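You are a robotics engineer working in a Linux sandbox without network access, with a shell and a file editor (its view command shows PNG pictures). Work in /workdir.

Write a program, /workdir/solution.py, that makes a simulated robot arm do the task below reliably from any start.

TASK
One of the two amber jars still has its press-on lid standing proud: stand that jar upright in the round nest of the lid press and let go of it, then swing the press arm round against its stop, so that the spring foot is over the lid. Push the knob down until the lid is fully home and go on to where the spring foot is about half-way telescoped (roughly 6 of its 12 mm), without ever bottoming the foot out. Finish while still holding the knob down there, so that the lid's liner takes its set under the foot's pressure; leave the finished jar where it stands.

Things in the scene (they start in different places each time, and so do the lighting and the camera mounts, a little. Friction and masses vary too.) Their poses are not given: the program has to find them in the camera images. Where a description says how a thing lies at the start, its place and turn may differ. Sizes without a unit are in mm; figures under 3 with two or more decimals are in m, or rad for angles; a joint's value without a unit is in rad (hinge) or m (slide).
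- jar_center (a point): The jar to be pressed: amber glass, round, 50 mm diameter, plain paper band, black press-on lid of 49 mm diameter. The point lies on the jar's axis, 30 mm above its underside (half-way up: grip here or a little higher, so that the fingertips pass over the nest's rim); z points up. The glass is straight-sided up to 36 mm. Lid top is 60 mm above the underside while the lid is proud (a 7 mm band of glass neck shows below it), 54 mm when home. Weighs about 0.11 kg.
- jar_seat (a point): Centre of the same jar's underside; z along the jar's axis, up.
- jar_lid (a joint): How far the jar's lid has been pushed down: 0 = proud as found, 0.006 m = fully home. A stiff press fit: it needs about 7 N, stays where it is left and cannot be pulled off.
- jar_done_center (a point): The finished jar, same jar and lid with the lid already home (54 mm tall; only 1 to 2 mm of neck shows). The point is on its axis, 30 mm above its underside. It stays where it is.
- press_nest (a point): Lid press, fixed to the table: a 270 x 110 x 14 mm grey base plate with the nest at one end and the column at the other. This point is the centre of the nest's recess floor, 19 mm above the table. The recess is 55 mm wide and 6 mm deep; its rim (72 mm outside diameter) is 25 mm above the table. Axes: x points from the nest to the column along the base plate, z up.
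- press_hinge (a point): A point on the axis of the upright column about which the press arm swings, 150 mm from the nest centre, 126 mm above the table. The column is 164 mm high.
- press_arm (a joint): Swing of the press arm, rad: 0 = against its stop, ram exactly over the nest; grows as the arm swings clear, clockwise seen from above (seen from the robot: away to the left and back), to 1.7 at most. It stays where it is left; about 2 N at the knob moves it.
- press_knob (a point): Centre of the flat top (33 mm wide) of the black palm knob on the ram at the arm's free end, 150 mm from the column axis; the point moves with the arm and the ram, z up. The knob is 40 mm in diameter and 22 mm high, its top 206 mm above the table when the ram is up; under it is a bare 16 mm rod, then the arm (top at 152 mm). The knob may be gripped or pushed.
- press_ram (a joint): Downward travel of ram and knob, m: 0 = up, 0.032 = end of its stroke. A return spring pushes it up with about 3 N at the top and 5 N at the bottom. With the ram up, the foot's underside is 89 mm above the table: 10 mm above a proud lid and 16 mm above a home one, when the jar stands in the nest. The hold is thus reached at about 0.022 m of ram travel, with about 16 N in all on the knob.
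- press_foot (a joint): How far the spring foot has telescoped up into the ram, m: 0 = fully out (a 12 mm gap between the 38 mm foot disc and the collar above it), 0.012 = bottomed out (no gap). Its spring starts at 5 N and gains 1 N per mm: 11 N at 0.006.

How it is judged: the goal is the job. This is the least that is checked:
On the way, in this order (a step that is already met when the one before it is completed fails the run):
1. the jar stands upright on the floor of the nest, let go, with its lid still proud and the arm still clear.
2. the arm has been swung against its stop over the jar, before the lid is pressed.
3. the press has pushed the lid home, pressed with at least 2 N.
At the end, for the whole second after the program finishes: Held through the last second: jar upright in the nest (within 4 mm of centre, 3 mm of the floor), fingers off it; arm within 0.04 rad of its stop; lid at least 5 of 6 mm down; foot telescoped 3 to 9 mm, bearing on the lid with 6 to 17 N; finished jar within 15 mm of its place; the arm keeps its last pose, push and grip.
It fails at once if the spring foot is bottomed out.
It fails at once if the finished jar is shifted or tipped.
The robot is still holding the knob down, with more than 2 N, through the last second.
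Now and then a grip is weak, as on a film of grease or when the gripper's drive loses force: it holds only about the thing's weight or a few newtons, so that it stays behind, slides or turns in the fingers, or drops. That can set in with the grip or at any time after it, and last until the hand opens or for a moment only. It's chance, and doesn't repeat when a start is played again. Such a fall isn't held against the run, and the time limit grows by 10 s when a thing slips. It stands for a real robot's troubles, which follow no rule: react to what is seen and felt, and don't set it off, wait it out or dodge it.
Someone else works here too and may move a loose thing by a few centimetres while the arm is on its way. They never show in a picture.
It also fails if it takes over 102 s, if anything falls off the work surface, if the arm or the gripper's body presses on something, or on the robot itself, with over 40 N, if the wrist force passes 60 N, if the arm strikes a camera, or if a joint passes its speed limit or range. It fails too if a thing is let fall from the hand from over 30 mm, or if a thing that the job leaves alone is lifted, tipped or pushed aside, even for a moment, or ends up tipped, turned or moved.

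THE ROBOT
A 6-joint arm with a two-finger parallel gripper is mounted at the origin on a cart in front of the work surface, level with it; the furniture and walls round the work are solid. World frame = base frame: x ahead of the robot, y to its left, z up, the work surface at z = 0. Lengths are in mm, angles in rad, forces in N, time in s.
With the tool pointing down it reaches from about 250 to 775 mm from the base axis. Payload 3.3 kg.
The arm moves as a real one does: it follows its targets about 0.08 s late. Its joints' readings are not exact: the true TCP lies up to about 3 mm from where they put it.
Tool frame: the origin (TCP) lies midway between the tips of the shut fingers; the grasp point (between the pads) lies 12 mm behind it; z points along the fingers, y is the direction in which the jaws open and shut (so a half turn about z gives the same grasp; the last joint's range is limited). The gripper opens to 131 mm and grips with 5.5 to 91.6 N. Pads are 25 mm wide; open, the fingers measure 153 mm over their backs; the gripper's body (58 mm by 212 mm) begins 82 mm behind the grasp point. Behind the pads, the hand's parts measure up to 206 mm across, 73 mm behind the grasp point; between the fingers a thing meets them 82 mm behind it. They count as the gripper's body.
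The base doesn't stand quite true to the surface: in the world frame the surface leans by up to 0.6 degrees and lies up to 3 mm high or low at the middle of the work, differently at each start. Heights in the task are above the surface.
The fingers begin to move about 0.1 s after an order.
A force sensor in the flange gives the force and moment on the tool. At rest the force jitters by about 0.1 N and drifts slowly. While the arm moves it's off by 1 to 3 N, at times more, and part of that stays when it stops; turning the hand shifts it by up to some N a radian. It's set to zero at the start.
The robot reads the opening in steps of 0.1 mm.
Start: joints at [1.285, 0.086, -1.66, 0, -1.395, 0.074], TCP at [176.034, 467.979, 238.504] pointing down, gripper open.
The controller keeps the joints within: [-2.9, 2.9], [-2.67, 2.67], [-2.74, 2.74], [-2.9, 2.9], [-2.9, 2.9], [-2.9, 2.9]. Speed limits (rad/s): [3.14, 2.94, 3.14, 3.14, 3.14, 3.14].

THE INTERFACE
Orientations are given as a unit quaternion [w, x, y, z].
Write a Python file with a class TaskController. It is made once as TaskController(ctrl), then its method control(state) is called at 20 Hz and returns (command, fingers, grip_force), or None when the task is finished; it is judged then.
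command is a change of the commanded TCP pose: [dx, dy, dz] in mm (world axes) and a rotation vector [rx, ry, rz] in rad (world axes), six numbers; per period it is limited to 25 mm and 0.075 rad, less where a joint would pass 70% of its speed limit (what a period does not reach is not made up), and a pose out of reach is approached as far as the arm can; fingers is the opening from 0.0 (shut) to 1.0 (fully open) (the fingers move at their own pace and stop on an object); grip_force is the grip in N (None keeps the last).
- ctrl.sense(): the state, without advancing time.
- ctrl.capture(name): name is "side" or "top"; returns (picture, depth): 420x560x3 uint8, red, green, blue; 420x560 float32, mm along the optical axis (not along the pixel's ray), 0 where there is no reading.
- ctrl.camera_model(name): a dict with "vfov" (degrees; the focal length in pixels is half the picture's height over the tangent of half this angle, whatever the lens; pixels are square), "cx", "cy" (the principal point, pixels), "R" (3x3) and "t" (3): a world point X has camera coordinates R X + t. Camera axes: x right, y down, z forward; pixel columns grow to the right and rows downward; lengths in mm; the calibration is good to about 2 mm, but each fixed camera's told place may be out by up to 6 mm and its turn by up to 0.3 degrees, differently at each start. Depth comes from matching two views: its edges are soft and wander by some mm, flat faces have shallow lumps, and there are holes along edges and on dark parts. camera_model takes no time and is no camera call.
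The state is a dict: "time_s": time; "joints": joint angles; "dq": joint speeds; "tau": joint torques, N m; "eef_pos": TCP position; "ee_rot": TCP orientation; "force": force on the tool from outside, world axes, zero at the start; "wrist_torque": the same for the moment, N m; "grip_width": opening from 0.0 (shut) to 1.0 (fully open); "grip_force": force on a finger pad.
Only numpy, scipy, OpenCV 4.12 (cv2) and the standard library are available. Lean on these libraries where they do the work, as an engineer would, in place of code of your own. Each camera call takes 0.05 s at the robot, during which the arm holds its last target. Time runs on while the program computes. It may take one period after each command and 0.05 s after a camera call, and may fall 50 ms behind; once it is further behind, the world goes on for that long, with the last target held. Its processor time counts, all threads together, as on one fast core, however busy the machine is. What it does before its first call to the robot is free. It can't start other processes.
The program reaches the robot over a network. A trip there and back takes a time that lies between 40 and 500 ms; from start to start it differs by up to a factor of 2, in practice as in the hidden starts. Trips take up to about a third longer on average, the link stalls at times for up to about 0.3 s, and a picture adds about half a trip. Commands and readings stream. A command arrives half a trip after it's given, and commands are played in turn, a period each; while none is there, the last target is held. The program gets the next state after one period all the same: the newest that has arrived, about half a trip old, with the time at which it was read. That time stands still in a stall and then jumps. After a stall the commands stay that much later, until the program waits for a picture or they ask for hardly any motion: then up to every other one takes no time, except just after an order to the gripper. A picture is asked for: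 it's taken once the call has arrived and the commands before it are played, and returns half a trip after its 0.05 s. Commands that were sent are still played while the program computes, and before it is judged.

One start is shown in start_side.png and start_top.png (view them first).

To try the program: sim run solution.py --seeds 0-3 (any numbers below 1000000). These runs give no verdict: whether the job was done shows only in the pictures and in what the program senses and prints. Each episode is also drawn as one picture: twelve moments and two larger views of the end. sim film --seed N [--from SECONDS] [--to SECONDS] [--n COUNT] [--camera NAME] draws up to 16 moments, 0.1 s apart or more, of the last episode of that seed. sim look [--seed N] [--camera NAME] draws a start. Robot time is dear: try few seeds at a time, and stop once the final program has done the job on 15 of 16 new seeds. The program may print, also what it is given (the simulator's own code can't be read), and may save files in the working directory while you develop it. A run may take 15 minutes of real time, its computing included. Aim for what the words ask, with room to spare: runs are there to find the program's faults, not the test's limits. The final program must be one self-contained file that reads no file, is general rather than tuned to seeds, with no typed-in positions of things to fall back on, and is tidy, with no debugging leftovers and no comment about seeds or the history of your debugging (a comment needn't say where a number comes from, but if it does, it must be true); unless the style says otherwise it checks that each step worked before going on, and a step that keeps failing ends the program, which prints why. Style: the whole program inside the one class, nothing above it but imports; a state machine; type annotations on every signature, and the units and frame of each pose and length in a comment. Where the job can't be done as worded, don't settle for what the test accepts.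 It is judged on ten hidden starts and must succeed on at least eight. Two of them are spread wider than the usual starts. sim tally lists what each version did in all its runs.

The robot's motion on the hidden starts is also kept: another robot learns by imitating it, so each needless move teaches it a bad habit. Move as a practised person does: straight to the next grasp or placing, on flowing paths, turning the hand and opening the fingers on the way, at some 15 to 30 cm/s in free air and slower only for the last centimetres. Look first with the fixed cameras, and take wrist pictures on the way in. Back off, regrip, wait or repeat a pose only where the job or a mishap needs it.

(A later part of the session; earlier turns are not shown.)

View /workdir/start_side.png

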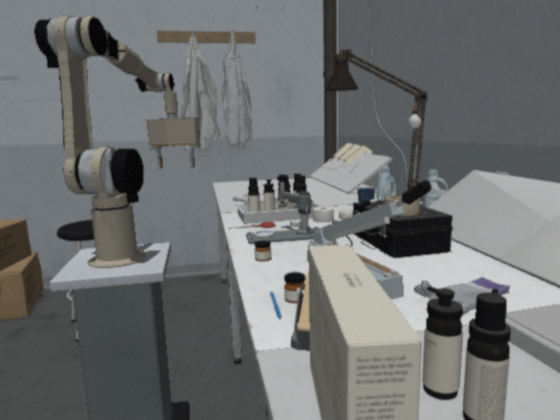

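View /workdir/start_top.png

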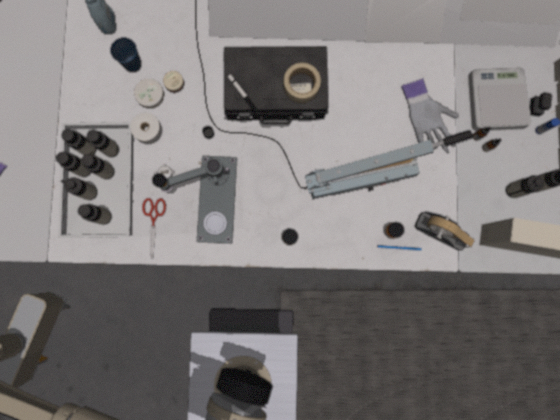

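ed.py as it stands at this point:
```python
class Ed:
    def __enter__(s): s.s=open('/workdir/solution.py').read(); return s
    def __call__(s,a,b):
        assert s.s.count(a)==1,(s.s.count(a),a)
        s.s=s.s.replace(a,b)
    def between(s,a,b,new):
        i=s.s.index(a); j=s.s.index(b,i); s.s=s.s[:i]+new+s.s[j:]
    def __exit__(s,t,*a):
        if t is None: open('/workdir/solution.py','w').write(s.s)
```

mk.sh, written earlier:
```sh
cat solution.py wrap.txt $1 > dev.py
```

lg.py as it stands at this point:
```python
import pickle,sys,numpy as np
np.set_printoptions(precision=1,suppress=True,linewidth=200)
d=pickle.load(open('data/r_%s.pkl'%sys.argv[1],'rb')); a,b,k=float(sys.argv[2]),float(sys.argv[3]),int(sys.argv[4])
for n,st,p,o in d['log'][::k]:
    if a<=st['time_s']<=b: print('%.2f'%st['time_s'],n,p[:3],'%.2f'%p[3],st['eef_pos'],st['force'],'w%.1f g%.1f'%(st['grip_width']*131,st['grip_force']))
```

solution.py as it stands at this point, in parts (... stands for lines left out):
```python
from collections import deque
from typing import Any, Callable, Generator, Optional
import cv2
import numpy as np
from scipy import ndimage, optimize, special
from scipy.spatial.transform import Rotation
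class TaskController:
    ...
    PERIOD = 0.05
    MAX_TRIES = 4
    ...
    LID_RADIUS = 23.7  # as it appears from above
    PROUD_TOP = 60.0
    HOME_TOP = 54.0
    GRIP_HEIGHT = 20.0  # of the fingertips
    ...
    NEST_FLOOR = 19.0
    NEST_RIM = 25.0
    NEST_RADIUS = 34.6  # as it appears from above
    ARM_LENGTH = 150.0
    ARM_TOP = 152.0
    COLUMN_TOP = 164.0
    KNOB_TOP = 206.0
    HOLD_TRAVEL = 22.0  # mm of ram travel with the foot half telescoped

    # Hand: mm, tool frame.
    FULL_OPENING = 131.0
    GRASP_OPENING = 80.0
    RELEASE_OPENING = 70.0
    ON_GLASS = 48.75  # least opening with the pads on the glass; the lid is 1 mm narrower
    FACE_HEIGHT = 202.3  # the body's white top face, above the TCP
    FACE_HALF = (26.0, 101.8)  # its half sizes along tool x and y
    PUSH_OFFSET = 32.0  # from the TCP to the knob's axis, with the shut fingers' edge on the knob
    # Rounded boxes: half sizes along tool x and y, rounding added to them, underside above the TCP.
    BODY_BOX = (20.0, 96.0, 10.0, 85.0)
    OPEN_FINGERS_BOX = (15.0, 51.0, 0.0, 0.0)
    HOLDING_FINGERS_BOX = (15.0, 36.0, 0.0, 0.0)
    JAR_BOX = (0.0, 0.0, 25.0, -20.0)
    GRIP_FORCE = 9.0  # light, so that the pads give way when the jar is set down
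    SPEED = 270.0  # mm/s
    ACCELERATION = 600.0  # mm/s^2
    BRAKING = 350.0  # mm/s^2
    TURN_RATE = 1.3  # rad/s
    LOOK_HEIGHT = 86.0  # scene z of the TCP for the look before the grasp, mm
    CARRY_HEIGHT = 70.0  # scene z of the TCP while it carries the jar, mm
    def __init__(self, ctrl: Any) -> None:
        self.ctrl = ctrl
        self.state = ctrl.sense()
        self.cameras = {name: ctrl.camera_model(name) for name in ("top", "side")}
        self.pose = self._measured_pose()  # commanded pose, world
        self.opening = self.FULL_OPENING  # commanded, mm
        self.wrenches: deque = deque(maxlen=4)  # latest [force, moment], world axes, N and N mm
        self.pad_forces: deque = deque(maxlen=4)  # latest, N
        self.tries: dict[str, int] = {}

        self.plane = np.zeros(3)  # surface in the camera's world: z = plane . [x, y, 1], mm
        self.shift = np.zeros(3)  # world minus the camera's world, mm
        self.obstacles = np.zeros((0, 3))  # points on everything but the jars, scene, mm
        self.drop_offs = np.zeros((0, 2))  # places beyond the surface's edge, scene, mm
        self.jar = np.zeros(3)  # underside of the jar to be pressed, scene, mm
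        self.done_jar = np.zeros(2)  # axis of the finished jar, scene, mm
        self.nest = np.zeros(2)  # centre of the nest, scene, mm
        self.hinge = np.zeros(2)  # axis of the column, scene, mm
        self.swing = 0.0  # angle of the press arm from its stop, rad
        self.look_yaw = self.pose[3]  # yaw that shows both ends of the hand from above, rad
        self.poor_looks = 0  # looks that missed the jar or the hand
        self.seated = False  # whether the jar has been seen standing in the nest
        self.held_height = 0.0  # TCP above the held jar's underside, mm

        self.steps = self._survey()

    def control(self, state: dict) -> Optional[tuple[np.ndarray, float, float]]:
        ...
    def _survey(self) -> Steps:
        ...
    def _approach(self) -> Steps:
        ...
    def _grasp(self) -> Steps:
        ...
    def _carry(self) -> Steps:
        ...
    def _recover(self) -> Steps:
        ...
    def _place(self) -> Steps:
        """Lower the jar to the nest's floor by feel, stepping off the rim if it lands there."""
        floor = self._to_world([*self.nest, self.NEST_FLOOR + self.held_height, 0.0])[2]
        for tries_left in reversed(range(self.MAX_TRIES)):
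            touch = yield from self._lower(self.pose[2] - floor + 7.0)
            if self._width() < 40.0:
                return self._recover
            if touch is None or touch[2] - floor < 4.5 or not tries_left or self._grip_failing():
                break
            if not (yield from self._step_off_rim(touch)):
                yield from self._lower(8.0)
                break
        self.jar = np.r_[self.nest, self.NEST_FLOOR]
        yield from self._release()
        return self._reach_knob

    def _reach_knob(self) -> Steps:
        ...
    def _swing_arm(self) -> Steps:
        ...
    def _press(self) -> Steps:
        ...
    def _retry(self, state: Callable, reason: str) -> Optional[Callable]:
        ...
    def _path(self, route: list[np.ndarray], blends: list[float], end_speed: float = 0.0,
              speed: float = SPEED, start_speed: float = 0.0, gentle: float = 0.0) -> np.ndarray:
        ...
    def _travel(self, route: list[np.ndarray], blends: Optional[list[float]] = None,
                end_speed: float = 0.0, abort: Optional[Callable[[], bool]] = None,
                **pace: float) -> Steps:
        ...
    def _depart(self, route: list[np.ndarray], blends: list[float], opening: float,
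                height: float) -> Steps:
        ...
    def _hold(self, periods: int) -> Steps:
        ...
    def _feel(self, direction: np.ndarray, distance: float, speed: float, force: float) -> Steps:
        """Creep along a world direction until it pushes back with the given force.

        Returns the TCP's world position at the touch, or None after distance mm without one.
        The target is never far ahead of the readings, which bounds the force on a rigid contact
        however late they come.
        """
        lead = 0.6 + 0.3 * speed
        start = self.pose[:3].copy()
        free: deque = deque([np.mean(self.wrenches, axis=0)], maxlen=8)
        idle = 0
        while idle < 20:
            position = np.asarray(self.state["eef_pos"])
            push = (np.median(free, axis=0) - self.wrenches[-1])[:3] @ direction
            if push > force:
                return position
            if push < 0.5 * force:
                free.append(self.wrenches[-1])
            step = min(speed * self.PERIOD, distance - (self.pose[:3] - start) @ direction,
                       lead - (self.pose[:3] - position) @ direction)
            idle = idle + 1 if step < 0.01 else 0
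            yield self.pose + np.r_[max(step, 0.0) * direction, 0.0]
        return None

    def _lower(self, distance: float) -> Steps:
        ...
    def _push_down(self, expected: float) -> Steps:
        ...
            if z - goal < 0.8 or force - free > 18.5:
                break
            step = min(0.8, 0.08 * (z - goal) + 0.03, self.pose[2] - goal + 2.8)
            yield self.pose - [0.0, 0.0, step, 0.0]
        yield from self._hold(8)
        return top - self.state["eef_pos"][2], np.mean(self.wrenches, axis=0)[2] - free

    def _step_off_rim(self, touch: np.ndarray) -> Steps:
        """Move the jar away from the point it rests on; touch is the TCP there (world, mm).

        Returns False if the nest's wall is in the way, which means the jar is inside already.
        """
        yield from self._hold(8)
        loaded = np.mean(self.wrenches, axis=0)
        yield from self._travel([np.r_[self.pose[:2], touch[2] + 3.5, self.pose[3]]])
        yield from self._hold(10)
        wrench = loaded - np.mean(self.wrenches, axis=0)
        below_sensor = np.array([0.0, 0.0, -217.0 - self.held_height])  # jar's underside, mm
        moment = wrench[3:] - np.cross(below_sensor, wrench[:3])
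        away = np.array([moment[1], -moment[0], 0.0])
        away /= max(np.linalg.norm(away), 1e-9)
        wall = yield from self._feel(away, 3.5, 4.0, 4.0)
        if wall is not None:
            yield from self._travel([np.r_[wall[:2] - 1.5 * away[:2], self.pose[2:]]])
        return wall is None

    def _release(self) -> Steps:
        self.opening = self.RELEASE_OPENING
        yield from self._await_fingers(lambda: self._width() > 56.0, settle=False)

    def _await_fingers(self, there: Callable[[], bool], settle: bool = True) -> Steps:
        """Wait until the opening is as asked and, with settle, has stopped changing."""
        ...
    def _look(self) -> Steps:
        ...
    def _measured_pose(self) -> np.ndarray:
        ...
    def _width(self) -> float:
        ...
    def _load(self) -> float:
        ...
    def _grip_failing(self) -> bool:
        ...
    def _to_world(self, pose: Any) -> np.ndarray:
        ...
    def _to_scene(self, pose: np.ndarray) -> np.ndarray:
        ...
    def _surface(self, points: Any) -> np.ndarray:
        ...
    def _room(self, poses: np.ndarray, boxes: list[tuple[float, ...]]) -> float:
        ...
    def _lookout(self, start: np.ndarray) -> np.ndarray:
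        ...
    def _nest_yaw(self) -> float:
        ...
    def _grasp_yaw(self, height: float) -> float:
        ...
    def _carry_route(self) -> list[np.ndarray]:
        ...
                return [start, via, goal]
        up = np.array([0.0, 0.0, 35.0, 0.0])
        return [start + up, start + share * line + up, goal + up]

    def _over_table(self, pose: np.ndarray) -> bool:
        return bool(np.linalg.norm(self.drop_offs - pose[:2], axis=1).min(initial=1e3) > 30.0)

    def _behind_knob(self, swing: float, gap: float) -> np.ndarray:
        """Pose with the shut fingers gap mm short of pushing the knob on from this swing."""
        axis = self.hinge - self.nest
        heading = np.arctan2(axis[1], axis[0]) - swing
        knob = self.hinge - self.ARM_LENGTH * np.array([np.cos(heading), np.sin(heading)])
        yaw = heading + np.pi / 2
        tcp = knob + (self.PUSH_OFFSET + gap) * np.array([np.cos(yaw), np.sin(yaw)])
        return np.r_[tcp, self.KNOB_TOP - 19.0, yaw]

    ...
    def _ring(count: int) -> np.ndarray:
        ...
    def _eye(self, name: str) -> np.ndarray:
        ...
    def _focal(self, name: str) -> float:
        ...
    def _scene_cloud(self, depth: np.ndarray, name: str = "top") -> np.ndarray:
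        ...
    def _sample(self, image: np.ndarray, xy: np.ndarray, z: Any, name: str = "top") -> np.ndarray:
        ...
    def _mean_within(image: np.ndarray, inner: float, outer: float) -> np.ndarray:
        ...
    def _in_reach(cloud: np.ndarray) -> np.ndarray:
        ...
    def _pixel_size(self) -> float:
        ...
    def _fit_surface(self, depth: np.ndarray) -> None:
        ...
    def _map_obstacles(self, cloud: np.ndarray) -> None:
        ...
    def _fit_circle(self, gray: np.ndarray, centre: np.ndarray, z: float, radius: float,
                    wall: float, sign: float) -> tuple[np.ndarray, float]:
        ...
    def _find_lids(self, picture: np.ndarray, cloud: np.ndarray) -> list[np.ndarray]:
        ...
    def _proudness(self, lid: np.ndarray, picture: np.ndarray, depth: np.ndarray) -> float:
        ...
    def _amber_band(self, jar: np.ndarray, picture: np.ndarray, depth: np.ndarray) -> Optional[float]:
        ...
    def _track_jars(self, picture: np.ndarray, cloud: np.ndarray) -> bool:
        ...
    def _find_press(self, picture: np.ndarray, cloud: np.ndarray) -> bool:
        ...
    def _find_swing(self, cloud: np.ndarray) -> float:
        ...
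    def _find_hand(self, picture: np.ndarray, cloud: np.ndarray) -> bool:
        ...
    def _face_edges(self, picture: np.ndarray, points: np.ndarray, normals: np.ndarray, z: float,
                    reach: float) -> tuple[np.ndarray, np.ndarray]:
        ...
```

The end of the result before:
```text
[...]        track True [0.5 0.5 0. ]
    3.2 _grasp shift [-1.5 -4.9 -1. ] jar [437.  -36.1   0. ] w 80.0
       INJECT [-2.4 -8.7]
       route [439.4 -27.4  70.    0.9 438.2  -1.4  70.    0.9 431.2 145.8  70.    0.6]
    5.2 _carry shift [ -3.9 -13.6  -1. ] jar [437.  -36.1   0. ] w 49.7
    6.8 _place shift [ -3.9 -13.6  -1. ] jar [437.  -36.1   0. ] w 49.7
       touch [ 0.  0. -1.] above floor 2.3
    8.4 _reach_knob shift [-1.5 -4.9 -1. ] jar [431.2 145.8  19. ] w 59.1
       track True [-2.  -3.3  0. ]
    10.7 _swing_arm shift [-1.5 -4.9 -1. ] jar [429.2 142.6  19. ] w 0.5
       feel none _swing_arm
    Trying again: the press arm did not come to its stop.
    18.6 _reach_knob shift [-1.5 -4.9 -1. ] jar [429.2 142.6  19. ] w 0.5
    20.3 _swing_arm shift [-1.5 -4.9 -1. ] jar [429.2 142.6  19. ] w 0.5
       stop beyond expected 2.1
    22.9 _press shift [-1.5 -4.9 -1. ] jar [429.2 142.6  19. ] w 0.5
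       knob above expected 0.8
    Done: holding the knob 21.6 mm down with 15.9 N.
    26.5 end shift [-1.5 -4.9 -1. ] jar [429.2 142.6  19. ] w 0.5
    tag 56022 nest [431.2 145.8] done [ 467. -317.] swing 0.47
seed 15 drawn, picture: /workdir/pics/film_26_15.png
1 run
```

```bash
cd /workdir; sed -i "s/st\['force'\],'w/st['force'],st['wrist_torque']*100,'w/" lg.py; python3 lg.py 56022 6.9 8.7 1;  python3 lg.py 56022 24.3 27 2; sim film --seed 15 --from 7.9 --to 11 --n 4 --camera side; python3 - <<'E'
import pickle,numpy as np
np.set_printoptions(precision=2,suppress=True)
import glob
for f in sorted(glob.glob('/workdir/data/r_*.pkl')):
    d=pickle.load(open(f,'rb')); L=[l for l in d['log'] if l[0]=='_place']
    W=np.array([np.r_[l[1]['force'],l[1]['wrist_torque']*1000] for l in L]); Z=[l[1]['eef_pos'][2] for l in L]
    i=np.argmax(W[:,2]-np.median(W[:8,2])>3.5); k=W[i:i+8,2].argmax()+i; w=W[k]-W[i-6:i-2].mean(0)
    m=w[3:]-np.cross([0,0,-237],w[:3]); P=[l for l in d['log'] if l[0]=='_press']; 
    kz=[l[1]['eef_pos'][2] for l in P[25:] if l[1]['grip_force']>1.2][0]
    print(f[-9:-4],'F',w[:3],'contact',np.array([-m[1],m[0]])/w[2],'tcp above floor %.1f'%(Z[i]-(kz+.4-187)),'w %.1f'%(L[i][1]['grip_width']*131))
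E
```

```text
6.95 _place [427.3 132.2  45.8] 0.60 [426.7 130.8  62.9] [ 0.  -0.9  1. ] [-4.4  2.6 -2.3] w49.7 g9.0
7.00 _place [427.3 132.2  45.8] 0.60 [428.3 131.9  60.8] [-0.5 -0.5  1. ] [ 5.2  3.1 -2.5] w49.7 g9.0
7.05 _place [427.3 132.2  45.8] 0.60 [429.8 132.8  57.5] [ 0.2 -0.1 -0.1] [ 5.4 -2.4 -2.4] w49.7 g9.0
7.10 _place [427.3 132.2  45.8] 0.60 [430.5 133.1  54. ] [ 1.5 -0.  -0.3] [ 4.7 -4.3 -2.3] w49.7 g9.0
7.15 _place [427.3 132.2  45.8] 0.60 [430.  132.9  50.5] [ 0.8 -0.4 -1.4] [ 4.9 -1.7 -3.6] w49.7 g9.0
7.18 _place [427.3 132.2  45.3] 0.60 [429.3 132.6  48.6] [ 1.2 -0.7 -1.4] [ 4.3  0.5 -3. ] w49.7 g9.0
7.25 _place [427.3 132.2  44.8] 0.60 [428.1 132.2  46.4] [ 0.6 -1.  -1. ] [ 3.4  2.9 -3. ] w49.7 g9.0
7.31 _place [427.3 132.2  44.3] 0.60 [427.7 132.1  45.9] [ 0.3 -0.8 -0.8] [ 1.8  1.5 -1.1] w49.7 g9.0
7.33 _place [427.3 132.2  43.8] 0.60 [427.6 132.1  45.9] [ 0.5 -0.4 -0.7] [ 4.2  1.5 -1.7] w49.7 g9.0
7.39 _place [427.3 132.2  43.3] 0.60 [427.7 132.3  45.8] [ 0.5 -0.8 -0.6] [ 3.5  2.1 -3.3] w49.7 g9.0
7.45 _place [427.3 132.2  42.8] 0.60 [427.9 132.5  45.7] [ 0.5 -0.5 -0.4] [ 3.7 -0.4 -2.5] w49.7 g9.0
7.49 _place [427.3 132.2  42.3] 0.60 [427.9 132.6  45.6] [ 0.5 -0.5 -0.3] [ 3.5  0.2 -2.1] w49.7 g9.0
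7.54 _place [427.3 132.2  41.8] 0.60 [427.9 132.6  45.3] [ 0.3 -0.5 -0.1] [ 3.6  0.1 -1.3] w49.7 g9.0
7.59 _place [427.3 132.2  41.4] 0.60 [427.9 132.6  45. ] [ 0.5 -0.7 -0.4] [ 4.   0.1 -1.7] w49.7 g9.0
7.65 _place [427.3 132.2  40.9] 0.60 [427.9 132.7  44.5] [ 0.2 -0.7 -0. ] [ 2.4 -0.1 -1.2] w49.7 g9.0
7.70 _place [427.3 132.2  40.4] 0.60 [427.8 132.6  43.8] [ 0.5 -0.3 -0.4] [ 4.   0.1 -1.3] w49.7 g9.0
7.72 _place [427.3 132.2  39.9] 0.60 [427.7 132.6  43.5] [ 0.4 -0.7 -0.6] [ 3.8 -0.6 -1. ] w49.7 g9.0
7.80 _place [427.3 132.2  39.4] 0.60 [427.6 132.5  42.5] [ 0.3 -0.5 -0.2] [ 3.   0.5 -1.1] w49.7 g9.0
7.84 _place [427.3 132.2  38.9] 0.60 [427.5 132.5  42. ] [ 0.7 -0.8  0. ] [ 5.2  0.8 -2.5] w49.7 g9.0
7.90 _place [427.3 132.2  38.4] 0.60 [427.5 132.5  41.4] [ 0.6 -0.9 -0.2] [ 5.   1.4 -2.3] w49.7 g9.0
7.94 _place [427.3 132.2  37.9] 0.60 [427.5 132.5  41. ] [ 0.2 -0.8 -0.6] [ 1.9  1.5 -1.8] w49.7 g9.0
8.00 _place [427.3 132.2  37.4] 0.60 [427.4 132.5  40.3] [ 0.3 -0.1 -0.3] [ 3.   0.3 -1.1] w49.7 g9.0
8.05 _place [427.3 132.2  36.9] 0.60 [427.4 132.5  39.8] [ 0.1 -0.3 -0.2] [ 2.7  0.4 -2.2] w49.7 g9.0
8.10 _place [427.3 132.2  36.4] 0.60 [427.6 132.6  39.4] [0.6 1.  3. ] [30.4 -9.6 -1.4] w49.7 g9.0
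8.14 _place [427.3 132.2  36.4] 0.60 [427.9 132.7  39.2] [0.4 1.8 5. ] [49.3  0.2 -4.5] w49.7 g9.0
8.19 _place [427.3 132.2  36.4] 0.60 [428.1 132.8  38.9] [0.5 2.3 7.4] [64.   1.1 -3.7] w49.7 g9.0
8.25 _place [427.3 132.2  36.4] 0.60 [428.4 133.   38.6] [0.4 3.  8. ] [72.3 -0.  -4.2] w49.7 g9.0
8.29 _place [427.3 132.2  36.4] 0.60 [428.6 133.2  38.3] [0.4 3.7 9.3] [85.7  1.6 -2.9] w49.7 g9.0
8.33 _place [427.3 132.2  36.4] 0.60 [428.8 133.3  38.1] [0.  4.5 9.6] [102.1   7.7  -3.5] w49.7 g9.0
8.40 _place [427.3 132.2  36.4] 0.60 [428.6 133.3  37.8] [-0.2 -2.1 -0.2] [-7.3  5.4 -3.5] w51.5 g0.0
8.45 _reach_knob [427.3 132.2  37.3] 0.60 [428.1 133.1  37.3] [ 0.4 -0.7  0.9] [ 5.3  1.5 -1.8] w59.1 g0.0
8.49 _reach_knob [427.3 132.2  39.4] 0.60 [427.6 132.9  36.9] [ 0.9 -0.6  0.6] [ 3.1  1.3 -1.3] w65.4 g0.0
8.54 _reach_knob [427.3 132.2  43.1] 0.60 [427.3 132.8  36.6] [ 0.3 -0.9  0.3] [ 3.4  1.5 -1.9] w68.4 g0.0
8.61 _reach_knob [427.3 132.2  48.3] 0.60 [427.2 132.7  36.6] [ 0.6 -0.4  0.5] [ 3.  -0.9 -2.9] w69.6 g0.0
8.64 _reach_knob [427.3 132.2  55. ] 0.60 [427.2 132.7  36.6] [ 0.8 -0.6  0.6] [ 4.2  1.5 -2.6] w69.8 g0.0
24.41 _press [429.7 140.9 198.6] 1.36 [429.9 140.7 203.2] [-1.7  0.3  4.1] [ 1.7 18.   3.3] w0.5 g1.6
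24.51 _press [429.7 140.9 197. ] 1.36 [429.9 140.7 201.6] [-1.6  0.2  3.4] [ 1.8 25.1  3.1] w0.5 g1.7
24.60 _press [429.7 140.9 195.4] 1.36 [429.9 140.7 200. ] [-1.2 -0.8  3.7] [-11.   18.8   2.9] w0.5 g1.8
24.71 _press [429.7 140.9 193.8] 1.36 [429.9 140.7 198.1] [-1.2 -0.   4.2] [-7.8 21.3  1.4] w0.5 g1.8
24.81 _press [429.7 140.9 192.2] 1.36 [429.9 140.7 196.4] [-1.2 -0.5  5.1] [-3.  28.9  2. ] w0.5 g2.6
24.91 _press [429.7 140.9 190.6] 1.36 [429.9 140.8 194.8] [-1.2 -1.   4.4] [-14.6  20.5  -0.6] w0.5 g2.0
25.01 _press [429.7 140.9 189. ] 1.36 [429.9 140.8 193.5] [-2.7 -1.2 10.7] [-15.8  60.6   0.9] w0.5 g5.1
25.10 _press [429.7 140.9 187.4] 1.36 [429.9 140.8 192.5] [-3.7 -1.1 11.5] [-17.7  74.8   1. ] w0.5 g5.6
25.21 _press [429.7 140.9 185.9] 1.36 [429.9 140.8 190.9] [-3.7 -0.7 12.6] [-14.1  79.8   1.6] w0.5 g5.9
25.31 _press [429.7 140.9 184.6] 1.36 [429.9 140.8 189.3] [-4.4 -0.8 12.3] [-8.7 83.2  2. ] w0.5 g6.0
25.41 _press [429.7 140.9 183.6] 1.36 [429.9 140.8 187.7] [-4.6 -0.3 12.8] [-3.8 85.4  2. ] w0.5 g6.1
25.51 _press [429.7 140.9 182.8] 1.36 [429.9 140.8 186.4] [-4.3 -0.5 12.7] [ 0.1 86.3  2.9] w0.5 g6.1
25.60 _press [429.7 140.9 182.2] 1.36 [429.9 140.8 185.3] [-4.  -1.2 13.3] [-10.9  83.3   1. ] w0.5 g6.4
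25.71 _press [429.7 140.9 181.7] 1.36 [429.9 140.8 184.5] [-4.6 -1.  14.3] [-11.5  92.5   2.4] w0.5 g6.9
25.81 _press [429.7 140.9 181.3] 1.36 [429.9 140.8 183.9] [-5.  -0.9 14.9] [-12.4  96.7   3.3] w0.5 g7.2
25.91 _press [429.7 140.9 181. ] 1.36 [429.9 140.8 183.5] [-5.3 -0.6 15.3] [-10.3 101.2   3.7] w0.5 g7.4
25.96 _press [429.7 140.9 180.7] 1.36 [429.9 140.8 183.3] [-5.5 -0.6 15.4] [-10.1 104.2   2. ] w0.5 g7.5
26.11 _press [429.7 140.9 180.6] 1.36 [429.9 140.8 182.8] [-5.2 -0.5 16. ] [ -9.7 108.3   2.9] w0.5 g7.7
26.19 _press [429.7 140.9 180.6] 1.36 [430.  140.8 182.6] [-5.6 -0.7 16.1] [-10.1 111.    2.2] w0.5 g7.9
26.31 _press [429.7 140.9 180.6] 1.36 [429.9 140.8 182.4] [-5.4 -0.6 16.3] [ -9.7 110.7   0.8] w0.5 g8.0
26.41 _press [429.7 140.9 180.6] 1.36 [429.9 140.8 182.4] [-5.6 -0.4 16.4] [ -9.  112.    3.8] w0.5 g8.0
26.50 end [429.7 140.9 180.6] 1.36 [429.9 140.8 182.4] [-5.5 -0.5 16.4] [ -8.5 112.    0.9] w0.5 g8.0
picture: /workdir/pics/part_1_15.png
49373 F [-2.66 -0.8  20.54] contact [0.37 1.22] tcp above floor 20.4 w 49.7
50703 F [-3.18 -0.19 20.45] contact [2.44 0.52] tcp above floor 21.1 w 49.2
51938 F [-5.36 -2.56 18.71] contact [9.29 5.31] tcp above floor 22.5 w 49.3
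56022 F [-0.4   5.21  9.91] contact [  2.95 -25.32] tcp above floor 21.7 w 49.7
56708 F [-0.82  3.81 20.67] contact [-6.38 -1.37] tcp above floor 20.7 w 49.2
57466 F [-3.79 -1.06 17.39] contact [0.81 1.84] tcp above floor 22.7 w 49.3
60763 F [-2.76 -0.41 18.77] contact [3.64 6.36] tcp above floor 21.0 w 49.5
61329 F [-3.9   0.59 20.55] contact [ 6.74 -0.08] tcp above floor 22.9 w 49.3
62559 F [-5.38  0.55 22.25] contact [4.29 4.56] tcp above floor 24.7 w 49.2
63545 F [-1.6   6.69 11.69] contact [  2.96 -19.92] tcp above floor 25.0 w 49.2
65075 F [-5.99 -1.32 12.01] contact [16.67 12.15] tcp above floor 22.9 w 49.3
71732 F [-0.56 -1.48 11.92] contact [0.19 5.88] tcp above floor 23.9 w 49.5
74257 F [2.91 1.53 7.95] contact [-28.86   4.27] tcp above floor 25.3 w 49.2
86033 F [-3.96  1.45 19.43] contact [ 0.03 -1.22] tcp above floor 24.9 w 49.2
86948 F [-2.83  0.35 19.41] contact [-0.58 -1.65] tcp above floor 19.6 w 49.5
90654 F [-2.31  2.22 20.57] contact [-1.71  3.67] tcp above floor 21.3 w 49.2
```

```bash
cd /workdir; python3 - <<'E'
from ed import Ed
with Ed() as r:
    r.between("            if touch is None or touch[2] - floor","        self.jar = np.r_[self.nest","""            if touch is None or self._grip_failing() or not tries_left:
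                break
            yield from self._hold(5)
            support = self._support_point()
            if np.linalg.norm(support) < 16.0:
                break
            yield from self._travel([np.r_[self.pose[:2], touch[2] + 3.5, self.pose[3]]])
            yield from self._hold(6)
            yield from self._feel(np.r_[-support / np.linalg.norm(support), 0.0], 3.0, 6.0, 4.0)
""")
    r.between("    def _step_off_rim","    def _release",'''    def _support_point(self) -> np.ndarray:
        """Where the held jar's underside bears: world x and y from its axis, mm."""
        wrench = np.mean(list(self.wrenches)[-2:], axis=0) - self.free_wrench
        moment = wrench[3:] - np.cross([0.0, 0.0, -self.SENSOR_HEIGHT - self.held_height], wrench[:3])
        return np.array([-moment[1], moment[0]]) / max(wrench[2], 6.0)

''')
    r("            push = (np.median(free, axis=0) - self.wrenches[-1])[:3] @ direction","            self.free_wrench = np.median(free, axis=0)\n            push = (self.free_wrench - self.wrenches[-1])[:3] @ direction")
    r("        self.pad_forces: deque","        self.free_wrench = np.zeros(6)  # the same, just before the latest touch\n        self.pad_forces: deque")
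    r("    FACE_HEIGHT =","    SENSOR_HEIGHT = 217.0  # the force sensor, above the TCP\n    FACE_HEIGHT =")
s=open('wrap.txt').read()
s+='''    def _support_point(s):
        r=super()._support_point(); print('   support',r); return r
'''
open('wrap.txt','w').write(s)
s=open('f_rim.txt').read(); open('f_rim.txt','w').write(s[:s.index('    def _behind_knob')].replace('9.0','8.0'))
E
sh mk.sh f_rim.txt; sim run dev.py --seeds 11,16 | grep -v -e route -e lookout; cat solution.py
```

```text
seed 11: ran (22.41 s, 0.53 s of it while the program computed)
  peaks (forces smoothed over 0.04 s; joint_speed as a share of its limit): {'wrist_N': 18.29, 'joint_speed': 0.44}
  printed:
    0.0 _approach shift [0.  0.  1.3] jar [486.5 -71.4   0. ] w 131.0
       track True [-0.1  0.8  0. ]
    3.5 _grasp shift [ 4.7 -2.4 -3.1] jar [486.4 -70.6   0. ] w 80.0
       INJECT [-7.2  3.6]
    5.5 _carry shift [-2.5  1.2 -3.1] jar [486.4 -70.6   0. ] w 49.5
    7.2 _place shift [-2.5  1.2 -3.1] jar [486.4 -70.6   0. ] w 49.5
       touch [ 0.  0. -1.] above floor 2.4
       support [-8.7 16.6]
       feel none _place
       touch [ 0.  0. -1.] above floor -0.1
       support [ 6.7 -7. ]
    12.1 _reach_knob shift [ 4.7 -2.4 -3.1] jar [467.5  74.5  19. ] w 58.9
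       track True [-3.5 -1.5  0. ]
    14.3 _swing_arm shift [ 4.7 -2.4 -3.1] jar [464.1  73.   19. ] w 0.5
       stop beyond expected -1.7
    17.4 _press shift [ 4.7 -2.4 -3.1] jar [464.1  73.   19. ] w 0.5
       knob above expected -0.0
    Done: holding the knob 22.6 mm down with 17.3 N.
    21.0 end shift [ 4.7 -2.4 -3.1] jar [464.1  73.   19. ] w 0.5
    tag 71732 nest [467.5  74.5] done [ 441.6 -363.8] swing 1.16
seed 16: ran (20.16 s, 0.39 s of it while the program computed)
  peaks (forces smoothed over 0.04 s; joint_speed as a share of its limit): {'wrist_N': 17.12, 'joint_speed': 0.46}; upsets: ['jar was moved 20 mm at 2.8 s']
  printed:
    0.0 _approach shift [0.  0.  0.2] jar [ 419.5 -227.6    0. ] w 131.0
       track True [19.7 -4.5  0. ]
    3.7 _grasp shift [1.3 3.9 0.2] jar [ 439.2 -232.1    0. ] w 80.0
       INJECT [-7.6  2.6]
    5.8 _carry shift [-6.3  6.5  0.2] jar [ 439.2 -232.1    0. ] w 49.5
    7.9 _place shift [-6.3  6.5  0.2] jar [ 439.2 -232.1    0. ] w 49.5
       touch [ 0.  0. -1.] above floor 3.3
       support [-8.  6.]
    9.6 _reach_knob shift [1.3 3.9 0.2] jar [495.5  36.8  19. ] w 62.0
       track True [-3.8  0.3  0. ]
    11.8 _swing_arm shift [1.3 3.9 0.2] jar [491.7  37.1  19. ] w 0.5
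       stop beyond expected -0.8
    15.1 _press shift [1.3 3.9 0.2] jar [491.7  37.1  19. ] w 0.5
       knob above expected 1.2
    Done: holding the knob 21.6 mm down with 16.3 N.
    18.7 end shift [1.3 3.9 0.2] jar [491.7  37.1  19. ] w 0.5
    tag 66781 nest [495.5  36.8] done [ 436.4 -128.9] swing 1.35
seed 11 drawn, picture: /workdir/pics/film_28_11.png
seed 16 drawn, picture: /workdir/pics/film_28_16.png
2 run
from collections import deque
from typing import Any, Callable, Generator, Optional

import cv2
import numpy as np
from scipy import ndimage, optimize, special
from scipy.spatial.transform import Rotation


class TaskController:
    """Stands the unfinished jar in the lid press, swings the arm over it and holds the knob down.

    Lengths are in mm, angles in rad, forces in N and times in s.
    world: the robot's base frame, as its joint readings give it.
    scene: x and y as the top camera gives them, z the height above the work surface. Pictures of
           the hand give the shift between scene and world.
    pose:  [x, y, z, yaw] of the downward-pointing TCP; yaw is the heading of the tool's x axis,
           so the jaws move along yaw - pi/2.
    Each state is a generator that yields one world pose per period and returns the next state.
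    """

    Steps = Generator[np.ndarray, None, Any]

    PERIOD = 0.05
    MAX_TRIES = 4

    # Jar: mm, heights above its underside.
    LID_RADIUS = 23.7  # as it appears from above
    PROUD_TOP = 60.0
    HOME_TOP = 54.0
    GRIP_HEIGHT = 20.0  # of the fingertips

    # Press: mm, heights above the work surface.
    NEST_FLOOR = 19.0
    NEST_RIM = 25.0
    NEST_RADIUS = 34.6  # as it appears from above
    ARM_LENGTH = 150.0
    ARM_TOP = 152.0
    COLUMN_TOP = 164.0
    KNOB_TOP = 206.0
    HOLD_TRAVEL = 22.0  # mm of ram travel with the foot half telescoped

    # Hand: mm, tool frame.
    FULL_OPENING = 131.0
    GRASP_OPENING = 80.0
    RELEASE_OPENING = 70.0
    ON_GLASS = 48.75  # least opening with the pads on the glass; the lid is 1 mm narrower
    SENSOR_HEIGHT = 217.0  # the force sensor, above the TCP
    FACE_HEIGHT = 202.3  # the body's white top face, above the TCP
    FACE_HALF = (26.0, 101.8)  # its half sizes along tool x and y
    PUSH_OFFSET = 32.0  # from the TCP to the knob's axis, with the shut fingers' edge on the knob
    # Rounded boxes: half sizes along tool x and y, rounding added to them, underside above the TCP.
    BODY_BOX = (20.0, 96.0, 10.0, 85.0)
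    OPEN_FINGERS_BOX = (15.0, 51.0, 0.0, 0.0)
    HOLDING_FINGERS_BOX = (15.0, 36.0, 0.0, 0.0)
    JAR_BOX = (0.0, 0.0, 25.0, -20.0)

    GRIP_FORCE = 9.0  # light, so that the pads give way when the jar is set down
    SPEED = 270.0  # mm/s
    ACCELERATION = 600.0  # mm/s^2
    BRAKING = 350.0  # mm/s^2
    TURN_RATE = 1.3  # rad/s
    LOOK_HEIGHT = 86.0  # scene z of the TCP for the look before the grasp, mm
    CARRY_HEIGHT = 70.0  # scene z of the TCP while it carries the jar, mm

    def __init__(self, ctrl: Any) -> None:
        self.ctrl = ctrl
        self.state = ctrl.sense()
        self.cameras = {name: ctrl.camera_model(name) for name in ("top", "side")}
        self.pose = self._measured_pose()  # commanded pose, world
        self.opening = self.FULL_OPENING  # commanded, mm
        self.wrenches: deque = deque(maxlen=4)  # latest [force, moment], world axes, N and N mm
        self.free_wrench = np.zeros(6)  # the same, just before the latest touch
        self.pad_forces: deque = deque(maxlen=4)  # latest, N
        self.tries: dict[str, int] = {}

        self.plane = np.zeros(3)  # surface in the camera's world: z = plane . [x, y, 1], mm
        self.shift = np.zeros(3)  # world minus the camera's world, mm
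        self.obstacles = np.zeros((0, 3))  # points on everything but the jars, scene, mm
        self.drop_offs = np.zeros((0, 2))  # places beyond the surface's edge, scene, mm
        self.jar = np.zeros(3)  # underside of the jar to be pressed, scene, mm
        self.done_jar = np.zeros(2)  # axis of the finished jar, scene, mm
        self.nest = np.zeros(2)  # centre of the nest, scene, mm
        self.hinge = np.zeros(2)  # axis of the column, scene, mm
        self.swing = 0.0  # angle of the press arm from its stop, rad
        self.look_yaw = self.pose[3]  # yaw that shows both ends of the hand from above, rad
        self.poor_looks = 0  # looks that missed the jar or the hand
        self.seated = False  # whether the jar has been seen standing in the nest
        self.held_height = 0.0  # TCP above the held jar's underside, mm

        self.steps = self._survey()

    def control(self, state: dict) -> Optional[tuple[np.ndarray, float, float]]:
        self.state = state
        self.wrenches.append(np.r_[state["force"], 1000.0 * np.asarray(state["wrist_torque"])])
        self.pad_forces.append(state["grip_force"])
        while self.steps is not None:
            try:
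                target = next(self.steps)
            except StopIteration as end:
                self.steps = end.value() if end.value else None
                continue
            move = target - self.pose
            self.pose = target.copy()
            command = np.r_[move[:3], 0.0, 0.0, move[3]]
            return command, self.opening / self.FULL_OPENING, self.GRIP_FORCE
        return None

    # ------------------------------------------------------------------ states

    def _survey(self) -> Steps:
        """Find the press and the jars, and tell the jars apart."""
        picture, depth = self.ctrl.capture("top")
        side_picture, side_depth = self.ctrl.capture("side")
        self._fit_surface(depth)
        cloud = self._scene_cloud(depth)
        lids = [lid for lid in self._find_lids(picture, cloud) if 47.0 < lid[2] < 67.0]
        if len(lids) < 2 or not self._find_press(picture, cloud):
            yield self.pose
            return self._retry(self._survey, "the press and two jars were not all found")
        lids = lids[:2]
        scores = [self._proudness(lid, side_picture, side_depth) for lid in lids]
        proud = int(np.argmax(scores))
        self.jar = np.r_[lids[proud][:2], 0.0]
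        self.done_jar = lids[1 - proud][:2]
        self._map_obstacles(cloud)
        return self._approach

    def _approach(self) -> Steps:
        """Stop just short of the jar and look again: for the jar, and for the hand itself."""
        rise = self._to_scene(self.pose)
        rise[2] = max(rise[2], self.LOOK_HEIGHT + self.jar[2])
        yield from self._depart([rise, self._lookout(rise)], [20.0], self.GRASP_OPENING, 65.0)
        picture, cloud = yield from self._look()
        if not self._find_hand(picture, cloud):
            self.poor_looks += 1
            return self._retry(self._approach, "the hand was not found in the top picture")
        if not self._track_jars(picture, cloud):
            self.poor_looks += 1
            return self._retry(self._approach, "the jar was not seen standing upright")
        self.poor_looks = 0
        return self._reach_knob if self.seated else self._grasp

    def _grasp(self) -> Steps:
        """Come down round the jar and close on its glass."""
        height = self.jar[2] + self.GRIP_HEIGHT
        yaw = self._grasp_yaw(height)
        above = self._to_world([*self.jar[:2], self.jar[2] + self.LOOK_HEIGHT, yaw])
        yield from self._travel([above, self._to_world([*self.jar[:2], height, yaw])], [28.0])
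        self.opening = 0.0
        yield from self._await_fingers(lambda: self._width() < 55.0)
        self.held_height = self._to_scene(self._measured_pose())[2] - self.jar[2]
        if not self.ON_GLASS < self._width() < 52.0:
            yield from self._release()
            return self._retry(self._approach, "the fingers did not close on the jar")
        return self._carry

    def _carry(self) -> Steps:
        """Carry the jar low, round whatever is in the way, and down to just above the nest's rim."""
        end = [*self.nest, self.NEST_RIM + self.held_height + 3.0, self._nest_yaw()]
        route = [self._to_world(pose) for pose in (*self._carry_route(), end)]
        arrived = yield from self._travel(route, [20.0, 90.0, 20.0], 10.0, self._grip_failing)
        return self._place if arrived else self._recover

    def _recover(self) -> Steps:
        """The grip is failing: set the jar down if it is still there, then start afresh."""
        slipped_at = self._to_scene(self._measured_pose())[:2]
        yield from self._hold(6)
        x, y, z, yaw = self._to_scene(self.pose)
        over_press = np.linalg.norm(self.nest - [x, y]) < 120.0
        hanging = self.PROUD_TOP + 3.0  # TCP height that clears a jar held by the lid's very top
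        if self._width() < 40.0:
            self.jar = np.r_[slipped_at, self.NEST_FLOOR if over_press else 0.0]
        elif over_press:
            if np.linalg.norm(self.nest - [x, y]) > 1.0:
                z = self.NEST_RIM + hanging
                yield from self._travel([self._to_world([x, y, z, yaw]),
                                         self._to_world([*self.nest, z, self._nest_yaw()])], [5.0])
            return self._place
        else:
            z = min(z, hanging)
            yield from self._travel([self._to_world([x, y, z, yaw])])
            yield from self._lower(z - self.GRIP_HEIGHT)
            yield from self._release()
            self.jar = np.array([x, y, 0.0])
        return self._retry(self._approach, "the jar slipped in the fingers")

    def _place(self) -> Steps:
        """Lower the jar to the nest's floor by feel, stepping off the rim if it lands there."""
        floor = self._to_world([*self.nest, self.NEST_FLOOR + self.held_height, 0.0])[2]
        for tries_left in reversed(range(self.MAX_TRIES)):
            touch = yield from self._lower(self.pose[2] - floor + 7.0)
            if self._width() < 40.0:
                return self._recover
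            if touch is None or self._grip_failing() or not tries_left:
                break
            yield from self._hold(5)
            support = self._support_point()
            if np.linalg.norm(support) < 16.0:
                break
            yield from self._travel([np.r_[self.pose[:2], touch[2] + 3.5, self.pose[3]]])
            yield from self._hold(6)
            yield from self._feel(np.r_[-support / np.linalg.norm(support), 0.0], 3.0, 6.0, 4.0)
        self.jar = np.r_[self.nest, self.NEST_FLOOR]
        yield from self._release()
        return self._reach_knob

    def _reach_knob(self) -> Steps:
        """Go over the knob to its far side, shutting the fingers, and check the jar from there."""
        behind = self._behind_knob(self.swing, 10.0)
        over = np.r_[behind[:2], self.KNOB_TOP + 22.0, behind[3]]
        here = self._to_scene(self.pose)
        clear = np.r_[here[:2], max(here[2], 135.0), here[3]]
        lean = 0.35 if np.linalg.norm(here[:2] - self.nest) < 20.0 else 0.0
        climb = np.r_[here[:2] + lean * (over[:2] - here[:2]), over[2], here[3]]
        yield from self._depart([clear, climb, over, behind], [40.0, 50.0, 22.0], 0.0, 110.0)
        if not self.seated:
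            self._track_jars(*(yield from self._look()))
        if self.seated:
            return self._swing_arm
        back = np.r_[self.nest - [80.0, 0.0], over[2], self.look_yaw]
        yield from self._travel([self._to_world(over), self._to_world(back)], [22.0])
        return self._retry(self._approach, "the jar does not stand in the nest")

    def _swing_arm(self) -> Steps:
        """Push the knob round its arc with the edge of the shut fingers until the stop is felt."""
        last = 4.0 / self.ARM_LENGTH
        arc = [self._behind_knob(angle, 0.0) for angle in np.linspace(self.swing, last, 24)]
        yield from self._travel([self._to_world(pose) for pose in arc], [5.0] * len(arc), 6.0,
                                gentle=16.0, abort=lambda: self._load() > 20.0)
        stop = self._to_world(self._behind_knob(0.0, 0.0))
        ahead = -np.array([np.cos(stop[3]), np.sin(stop[3]), 0.0])
        touch = yield from self._feel(ahead, 14.0, 6.0, 5.0)
        if touch is not None and abs((touch - stop[:3]) @ ahead) < 6.0:
            return self._press
        back = self.pose - np.r_[6.0 * ahead, 0.0]
        yield from self._travel([back, back + [0, 0, 45.0, 0]], [5.0])
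        yield from self._travel([self._to_world([self.nest[0] - 110.0, self.nest[1],
                                                 self.KNOB_TOP + 25.0, self.pose[3]])])
        _, cloud = yield from self._look()
        self.swing = self._find_swing(cloud)
        return self._retry(self._reach_knob, "the press arm did not come to its stop")

    def _press(self) -> Steps:
        """Step up onto the knob and push it down by the holding travel from where it is met."""
        yaw = self.pose[3]
        top = self._to_world([*self.nest, self.KNOB_TOP, yaw])
        above, near = top + [0, 0, 14.0, 0], top + [0, 0, 5.0, 0]
< truncated lines 295-606 >
... -1, kernel)
        return total / np.maximum(cv2.filter2D(known.astype(np.float32), -1, kernel), 0.5)

    @staticmethod
    def _in_reach(cloud: np.ndarray) -> np.ndarray:
        radius = np.hypot(cloud[..., 0], cloud[..., 1])
        return (radius > 280.0) & (radius < 775.0) & (cloud[..., 0] > 200.0)

    def _pixel_size(self) -> float:
        """Width of a top-camera pixel on the work surface, mm."""
        return float(self._eye("top")[2] / self._focal("top"))

    def _fit_surface(self, depth: np.ndarray) -> None:
        self.plane = np.zeros(3)
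        cloud = self._scene_cloud(depth)
        points = cloud[self._in_reach(cloud) & (np.abs(cloud[..., 2]) < 25.0)
                       & (np.abs(cloud[..., 1]) < 450.0)]
        terms = np.c_[points[:, :2], np.ones(len(points))]
        self.plane = np.array([0.0, 0.0, np.median(points[:, 2])])
        for band in (12.0, 9.0, 8.0, 8.0):
            near = np.abs(terms @ self.plane - points[:, 2]) < band
            self.plane = np.linalg.lstsq(terms[near], points[near, 2], rcond=None)[0]
        self.shift = np.array([0.0, 0.0, -np.mean(terms @ self.plane)])

    def _map_obstacles(self, cloud: np.ndarray) -> None:
        """Keep points on all that stands near the work, and those where the surface ends."""
        smooth = cv2.medianBlur(np.nan_to_num(cloud[..., 2]).astype(np.float32), 3)
        standing = (smooth > 11.0) & (np.abs(smooth - cloud[..., 2]) < 15.0) & self._in_reach(cloud)
        points = np.dstack([cloud[..., :2], smooth])[::2, ::2][standing[::2, ::2]]
        for jar in (self.jar[:2], self.done_jar):
            points = points[np.linalg.norm(points[:, :2] - jar, axis=1) > 38.0]
        self.obstacles = points
        grid = np.mgrid[200.0:780.0:10.0, -600.0:600.0:10.0].reshape(2, -1).T
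        self.drop_offs = grid[self._sample(smooth, grid, 0.0) < -50.0]

    def _fit_circle(self, gray: np.ndarray, centre: np.ndarray, z: float, radius: float,
                    wall: float, sign: float) -> tuple[np.ndarray, float]:
        """Centre (scene, mm) of a disc at height z, and the share of its outline that fits.

        The arc along which the camera also sees the wall (mm high) below the disc is left out.
        sign is +1 for a dark disc on a light ground and -1 for a light disc on a dark one.
        """
        eye = self._eye("top")
        normals = self._ring(72)
        normals = normals[normals @ (eye[:2] - centre) * wall / eye[2] < 1.0]
        for reach in (9.0, 5.0, 3.5):
            radii = np.arange(radius - reach, radius + reach, 0.25)
            profiles = self._sample(gray, centre + normals[:, None] * radii[:, None], z)
            if reach > 4.0:
                profiles = np.log(profiles + 10.0)  # favours the disc's edge over a shadow's
            slope = sign * ndimage.gaussian_filter1d(profiles, 4.0, order=1, mode="nearest")
            edges = centre + normals * radii[slope.argmax(axis=1), None]
            fit = optimize.least_squares(
                lambda p: np.r_[np.linalg.norm(edges - p[:2], axis=1) - p[2], 1.5 * (p[2] - radius)],
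                np.r_[centre, radius], loss="soft_l1", f_scale=0.5)
            centre = fit.x[:2]
        return centre, float(np.mean(np.abs(fit.fun) < 1.3) * (abs(fit.x[2] - radius) < 2.5))

    def _find_lids(self, picture: np.ndarray, cloud: np.ndarray) -> list[np.ndarray]:
        """Centres of the jar lids' tops (scene, mm), the most convincing first."""
        gray = picture.mean(axis=2, dtype=np.float32)
        height, pixel = cloud[..., 2], self._pixel_size()
        shade = self._mean_within(gray, 0.0, 21.0 / pixel)
        contrast = 1.0 - shade / np.maximum(self._mean_within(gray, 29.0 / pixel, 38.0 / pixel), 1.0)
        peaks = (contrast > 0.2) & (contrast == cv2.dilate(contrast, np.ones((9, 9), np.uint8)))
        disc = np.concatenate([radius * self._ring(4 + 2 * radius) for radius in range(2, 17, 2)])
        lids = []
        for row, column in np.argwhere(peaks):
            patch = cloud[max(row - 4, 0):row + 5, max(column - 4, 0):column + 5].reshape(-1, 3)
            patch = patch[(patch[:, 2] > 40.0) & (patch[:, 2] < 100.0) & self._in_reach(patch)]
            if len(patch) < 25:
                continue
            guess = patch.mean(axis=0)
            centre, share = self._fit_circle(gray, guess[:2], guess[2], self.LID_RADIUS, 30.0, 1.0)
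            top = self._sample(height, centre + disc, guess[2])
            top = top[top < guess[2] + 25.0]  # neither holes nor the robot
            if share < 0.65 or len(top) < 15 or top.std() > 7.0 or not 45.0 < top.mean() < 92.0:
                continue
            around = self._sample(height, centre + self._ring(40) * [[[38.0]], [[44.0]], [[50.0]]], 0.0)
            around = around[around < top.mean() + 60.0]
            if len(around) > 40 and np.mean(around < top.mean() - 35.0) > 0.72:
                ground = around[np.abs(around) < 7.0]
                lump = 0.5 * ground.mean() if len(ground) > 60 else 0.0
                lids.append((share * contrast[row, column], np.r_[centre, top.mean() - lump]))
        return [lid for _, lid in sorted(lids, key=lambda found: -found[0])]

    def _proudness(self, lid: np.ndarray, picture: np.ndarray, depth: np.ndarray) -> float:
        """Log odds that this lid is proud, from its height and the amber showing below it."""
        odds = (lid[2] - 0.5 * (self.PROUD_TOP + self.HOME_TOP)) * 6.0 / 1.5 ** 2
        band = self._amber_band(lid[:2], picture, depth)
        return float(odds if band is None else odds + np.clip(6.0 * (band - 17.0), -15.0, 15.0))

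    def _amber_band(self, jar: np.ndarray, picture: np.ndarray, depth: np.ndarray) -> Optional[float]:
        """Height (mm) of the glass between paper and lid in the side picture; None if hidden."""
        towards = self._eye("side")[:2] - jar
        towards /= np.linalg.norm(towards)
        across = np.array([-towards[1], towards[0]])
        step = 0.25
        z, sideways = np.mgrid[0.0:80.0:step, -40.0:41.0:1.0]
        xy = jar + 23.0 * towards + sideways[..., None] * across
        red, blue = (self._sample(picture[..., i], xy, z, "side") for i in (0, 2))
        cloud = self._scene_cloud(depth, "side")
        nearer = self._sample((cloud[..., :2] - jar) @ towards - 23.0, xy, z, "side")
        on_jar = (np.abs(nearer) < 30.0) & (np.abs(z - 40.0) < 22.0)
        strength = ndimage.uniform_filter(np.where(on_jar, red - blue, 0.0), (28, 40))
        row, column = np.unravel_index(strength.argmax(), strength.shape)
        middle = slice(max(column - 9, 0), column + 10)
        if not 60 <= row < len(z) - 80 or np.mean(nearer[row - 50:row + 50, middle] > 30.0) > 0.03:
            return None
        amber = (red - blue)[row:row + 80, middle].mean(axis=1)  # upwards, into the lid
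        paper = blue[row - 60:row, middle].mean(axis=1)[::-1]  # downwards, into the paper
        if amber[0] - amber[-1] < 15.0 or paper[-1] - paper[0] < 10.0:
            return None
        up = np.argmax(amber < amber[-1] + 0.2 * (amber.max() - amber[-1]))
        down = np.argmax(paper > 0.5 * (paper[0] + paper[-1]))
        return float(step * (up + down))

    def _track_jars(self, picture: np.ndarray, cloud: np.ndarray) -> bool:
        """Update the jars' places. Returns whether the one to be pressed was seen."""
        lids = self._find_lids(picture, cloud)
        if not lids:
            return False
        moved = np.array([[np.linalg.norm(lid[:2] - jar) for lid in lids]
                          for jar in (self.jar[:2], self.done_jar)])
        seen = False
        for jar, index in zip(*optimize.linear_sum_assignment(np.sqrt(moved))):
            if jar == 0 and moved[jar, index] < 150.0:
                on_press = lids[index][2] > self.PROUD_TOP + 8.0
                self.jar = np.r_[lids[index][:2], self.NEST_FLOOR if on_press else 0.0]
                self.seated = on_press and np.linalg.norm(self.jar[:2] - self.nest) < 4.5
                seen = True
            elif jar == 1 and moved[jar, index] < 70.0:
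                self.done_jar = lids[index][:2]
        return seen

    def _find_press(self, picture: np.ndarray, cloud: np.ndarray) -> bool:
        """Find the nest, a light disc on the raised plate, with the column an arm's length away."""
        gray = picture.mean(axis=2, dtype=np.float32)
        height, pixel = cloud[..., 2], self._pixel_size()
        disc, plate = (0.0, 32.0 / pixel), (40.0 / pixel, 51.0 / pixel)
        contrast = self._mean_within(gray, *disc) / np.maximum(self._mean_within(gray, *plate), 1.0)
        fits = ((np.abs(self._mean_within(height, *disc) - 21.0) < 7.0)
                & (np.abs(self._mean_within(height, *plate) - 14.0) < 6.0))
        xy = np.dstack([self._mean_within(cloud[..., i], 0.0, 3.0) for i in (0, 1)])
        peaks = fits & self._in_reach(xy) & (contrast > 1.05)
        peaks &= contrast == ndimage.maximum_filter(np.where(peaks, contrast, 0.0), 15)
        column_top = cloud[np.abs(height - self.COLUMN_TOP) < 8.0][:, :2]
        for row, column in sorted(np.argwhere(peaks), key=lambda peak: -contrast[tuple(peak)]):
            nest, share = self._fit_circle(gray, xy[row, column], self.NEST_RIM,
                                           self.NEST_RADIUS, 11.0, -1.0)
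            headings = self._ring(360)
            lines = nest + headings[:, None] * np.arange(45.0, 100.0, 5.0)[:, None]
            on_plate = np.mean(self._sample(height, lines, 14.0) > 7.0, axis=1) > 0.6
            gaps = np.linalg.norm(nest + self.ARM_LENGTH * headings[:, None] - column_top, axis=2)
            votes = np.sum(gaps < 18.0, axis=1) * on_plate
            if share < 0.5 or votes.max() < 25:
                continue
            hinge = column_top[gaps[votes.argmax()] < 22.0].mean(axis=0)
            self.nest = nest
            self.hinge = nest + self.ARM_LENGTH * (hinge - nest) / np.linalg.norm(hinge - nest)
            self.swing = self._find_swing(cloud)
            return True
        return False

    def _find_swing(self, cloud: np.ndarray) -> float:
        """Swing of the press arm (rad), from the points on its bar and its knob."""
        points = cloud[(cloud[..., 2] > self.ARM_TOP - 15.0) & (cloud[..., 2] < self.KNOB_TOP + 12.0)]
        offset, axis = points[:, :2] - self.hinge, self.nest - self.hinge
        radius = np.linalg.norm(offset, axis=1)
        angle = np.arctan2(offset @ [axis[1], -axis[0]], offset @ axis)
        near = (radius > 50.0) & (radius < self.ARM_LENGTH + 20.0)
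        radius, angle = radius[near], angle[near]
        swings = np.arange(-0.1, 1.85, 0.02)
        swing = swings[np.argmax([np.sum(radius * np.abs(angle - s) < 12.0) for s in swings])]
        for _ in range(3):
            on_arm = radius * np.abs(angle - swing) < 24.0
            if on_arm.any():
                swing = np.average(angle[on_arm], weights=radius[on_arm] ** 2)
        return float(swing)

    def _find_hand(self, picture: np.ndarray, cloud: np.ndarray) -> bool:
        """Update the scene-to-world shift from the outline of the hand's white top face."""
        pose = self._measured_pose()
        c, s = np.cos(pose[3]), np.sin(pose[3])
        axes = np.array([[c, s], [-s, c]])  # rows: across and along the face, world
        half = np.array(self.FACE_HALF)
        centre = pose[:2] - self.shift[:2]
        height = cloud[..., 2]
        expected = self._to_scene(pose)[2] + self.FACE_HEIGHT
        face = np.abs(height - expected) < 22.0
        face[face] = np.all(np.abs((cloud[face][:, :2] - centre) @ axes.T) < half - 10.0, axis=1)
        if face.sum() < 60:
            return False
        z = np.median(height[face])
        level = (np.abs(height - z) < 20.0).astype(np.float32)
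        lower = (~(height > z - 20.0)).astype(np.float32)

        sides = [(sign * half[0], y, sign, 0.0) for sign in (-1, 1) for y in np.arange(-90, 91, 3.0)]
        ends = [(x, sign * half[1], 0.0, sign) for sign in (-1, 1) for x in np.arange(-14, 15, 1.0)]
        outline, normals = (part @ axes for part in np.hsplit(np.array(sides + ends), 2))
        trials = centre + np.mgrid[-20.0:21.0:2.0, -20.0:21.0:2.0].reshape(2, -1).T
        points = trials[:, None] + outline[::3]
        steps_down = sum(self._sample(level, points - (gap - 1.0) * normals[::3], z)
                         * self._sample(lower, points + (gap + 1.0) * normals[::3], z)
                         for gap in (3.0, 6.0, 9.0))
        centre = trials[np.argmax(steps_down.sum(axis=1))]

        turn = outline[:, 0] * normals[:, 1] - outline[:, 1] * normals[:, 0]
        terms = np.c_[normals, turn / 100.0, np.ones(len(turn))]  # shift, turn and growth
        for reach in (8.0, 3.0):
            offsets, good = self._face_edges(picture, centre + outline, normals, z, reach)
            good &= self._sample(level, centre + outline - 11.0 * normals, z) > 0.5
            if good[:len(sides)].sum() < 15 or good[len(sides):].sum() < 8:
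                return False
            fit = optimize.least_squares(
                lambda p: np.r_[(terms @ p - offsets)[good], 0.5 * p[2], 2.0 * p[3]],
                np.zeros(4), loss="soft_l1", f_scale=0.5)
            centre = centre + fit.x[:2]
        self.shift = np.r_[pose[:2] - centre, self.shift[2] + expected - z]
        return True

    def _face_edges(self, picture: np.ndarray, points: np.ndarray, normals: np.ndarray, z: float,
                    reach: float) -> tuple[np.ndarray, np.ndarray]:
        """Offsets (mm) along the normals from scene points to the face's edge, and which are good.

        Matches a blurred run of white face, 3 mm of beige border and any background, so that
        neither shade nor background pulls the edge aside.
        """
        window, trials = np.arange(-8.0, 8.1), np.arange(-reach, reach + 0.1, 0.25)
        past_face, past_border = special.ndtr(window / 2.6), special.ndtr((window - 3.0) / 2.6)
        steps = np.arange(-reach - 8.0, reach + 8.1, 0.25)
        rays = points[:, None] + normals[:, None] * steps[:, None]
        profiles = np.array([self._sample(picture[..., i], rays, z) for i in range(3)])
        profiles = profiles[..., np.arange(len(trials))[:, None] + 4 * np.arange(len(window))]
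        profiles /= profiles[..., :4].mean(axis=-1, keepdims=True) + 1.0
        misfits = []
        for gain in np.arange(0.9, 1.7, 0.1):  # the face's sheen changes with the light
            models = np.array([np.c_[1.0 - past_face + gain * beige * (past_face - past_border),
                                     past_border] for beige in (0.83, 0.77, 0.67)])
            fitted = profiles @ (models @ np.linalg.pinv(models))[:, None]
            misfits.append(np.sqrt(np.mean((profiles - fitted) ** 2, axis=(0, 3))))
        misfit = min(misfits, key=lambda m: np.minimum(m.min(axis=1), 0.025).sum())
        best = misfit.argmin(axis=1)
        return trials[best], (misfit.min(axis=1) < 0.025) & (best > 0) & (best < len(trials) - 1)
```

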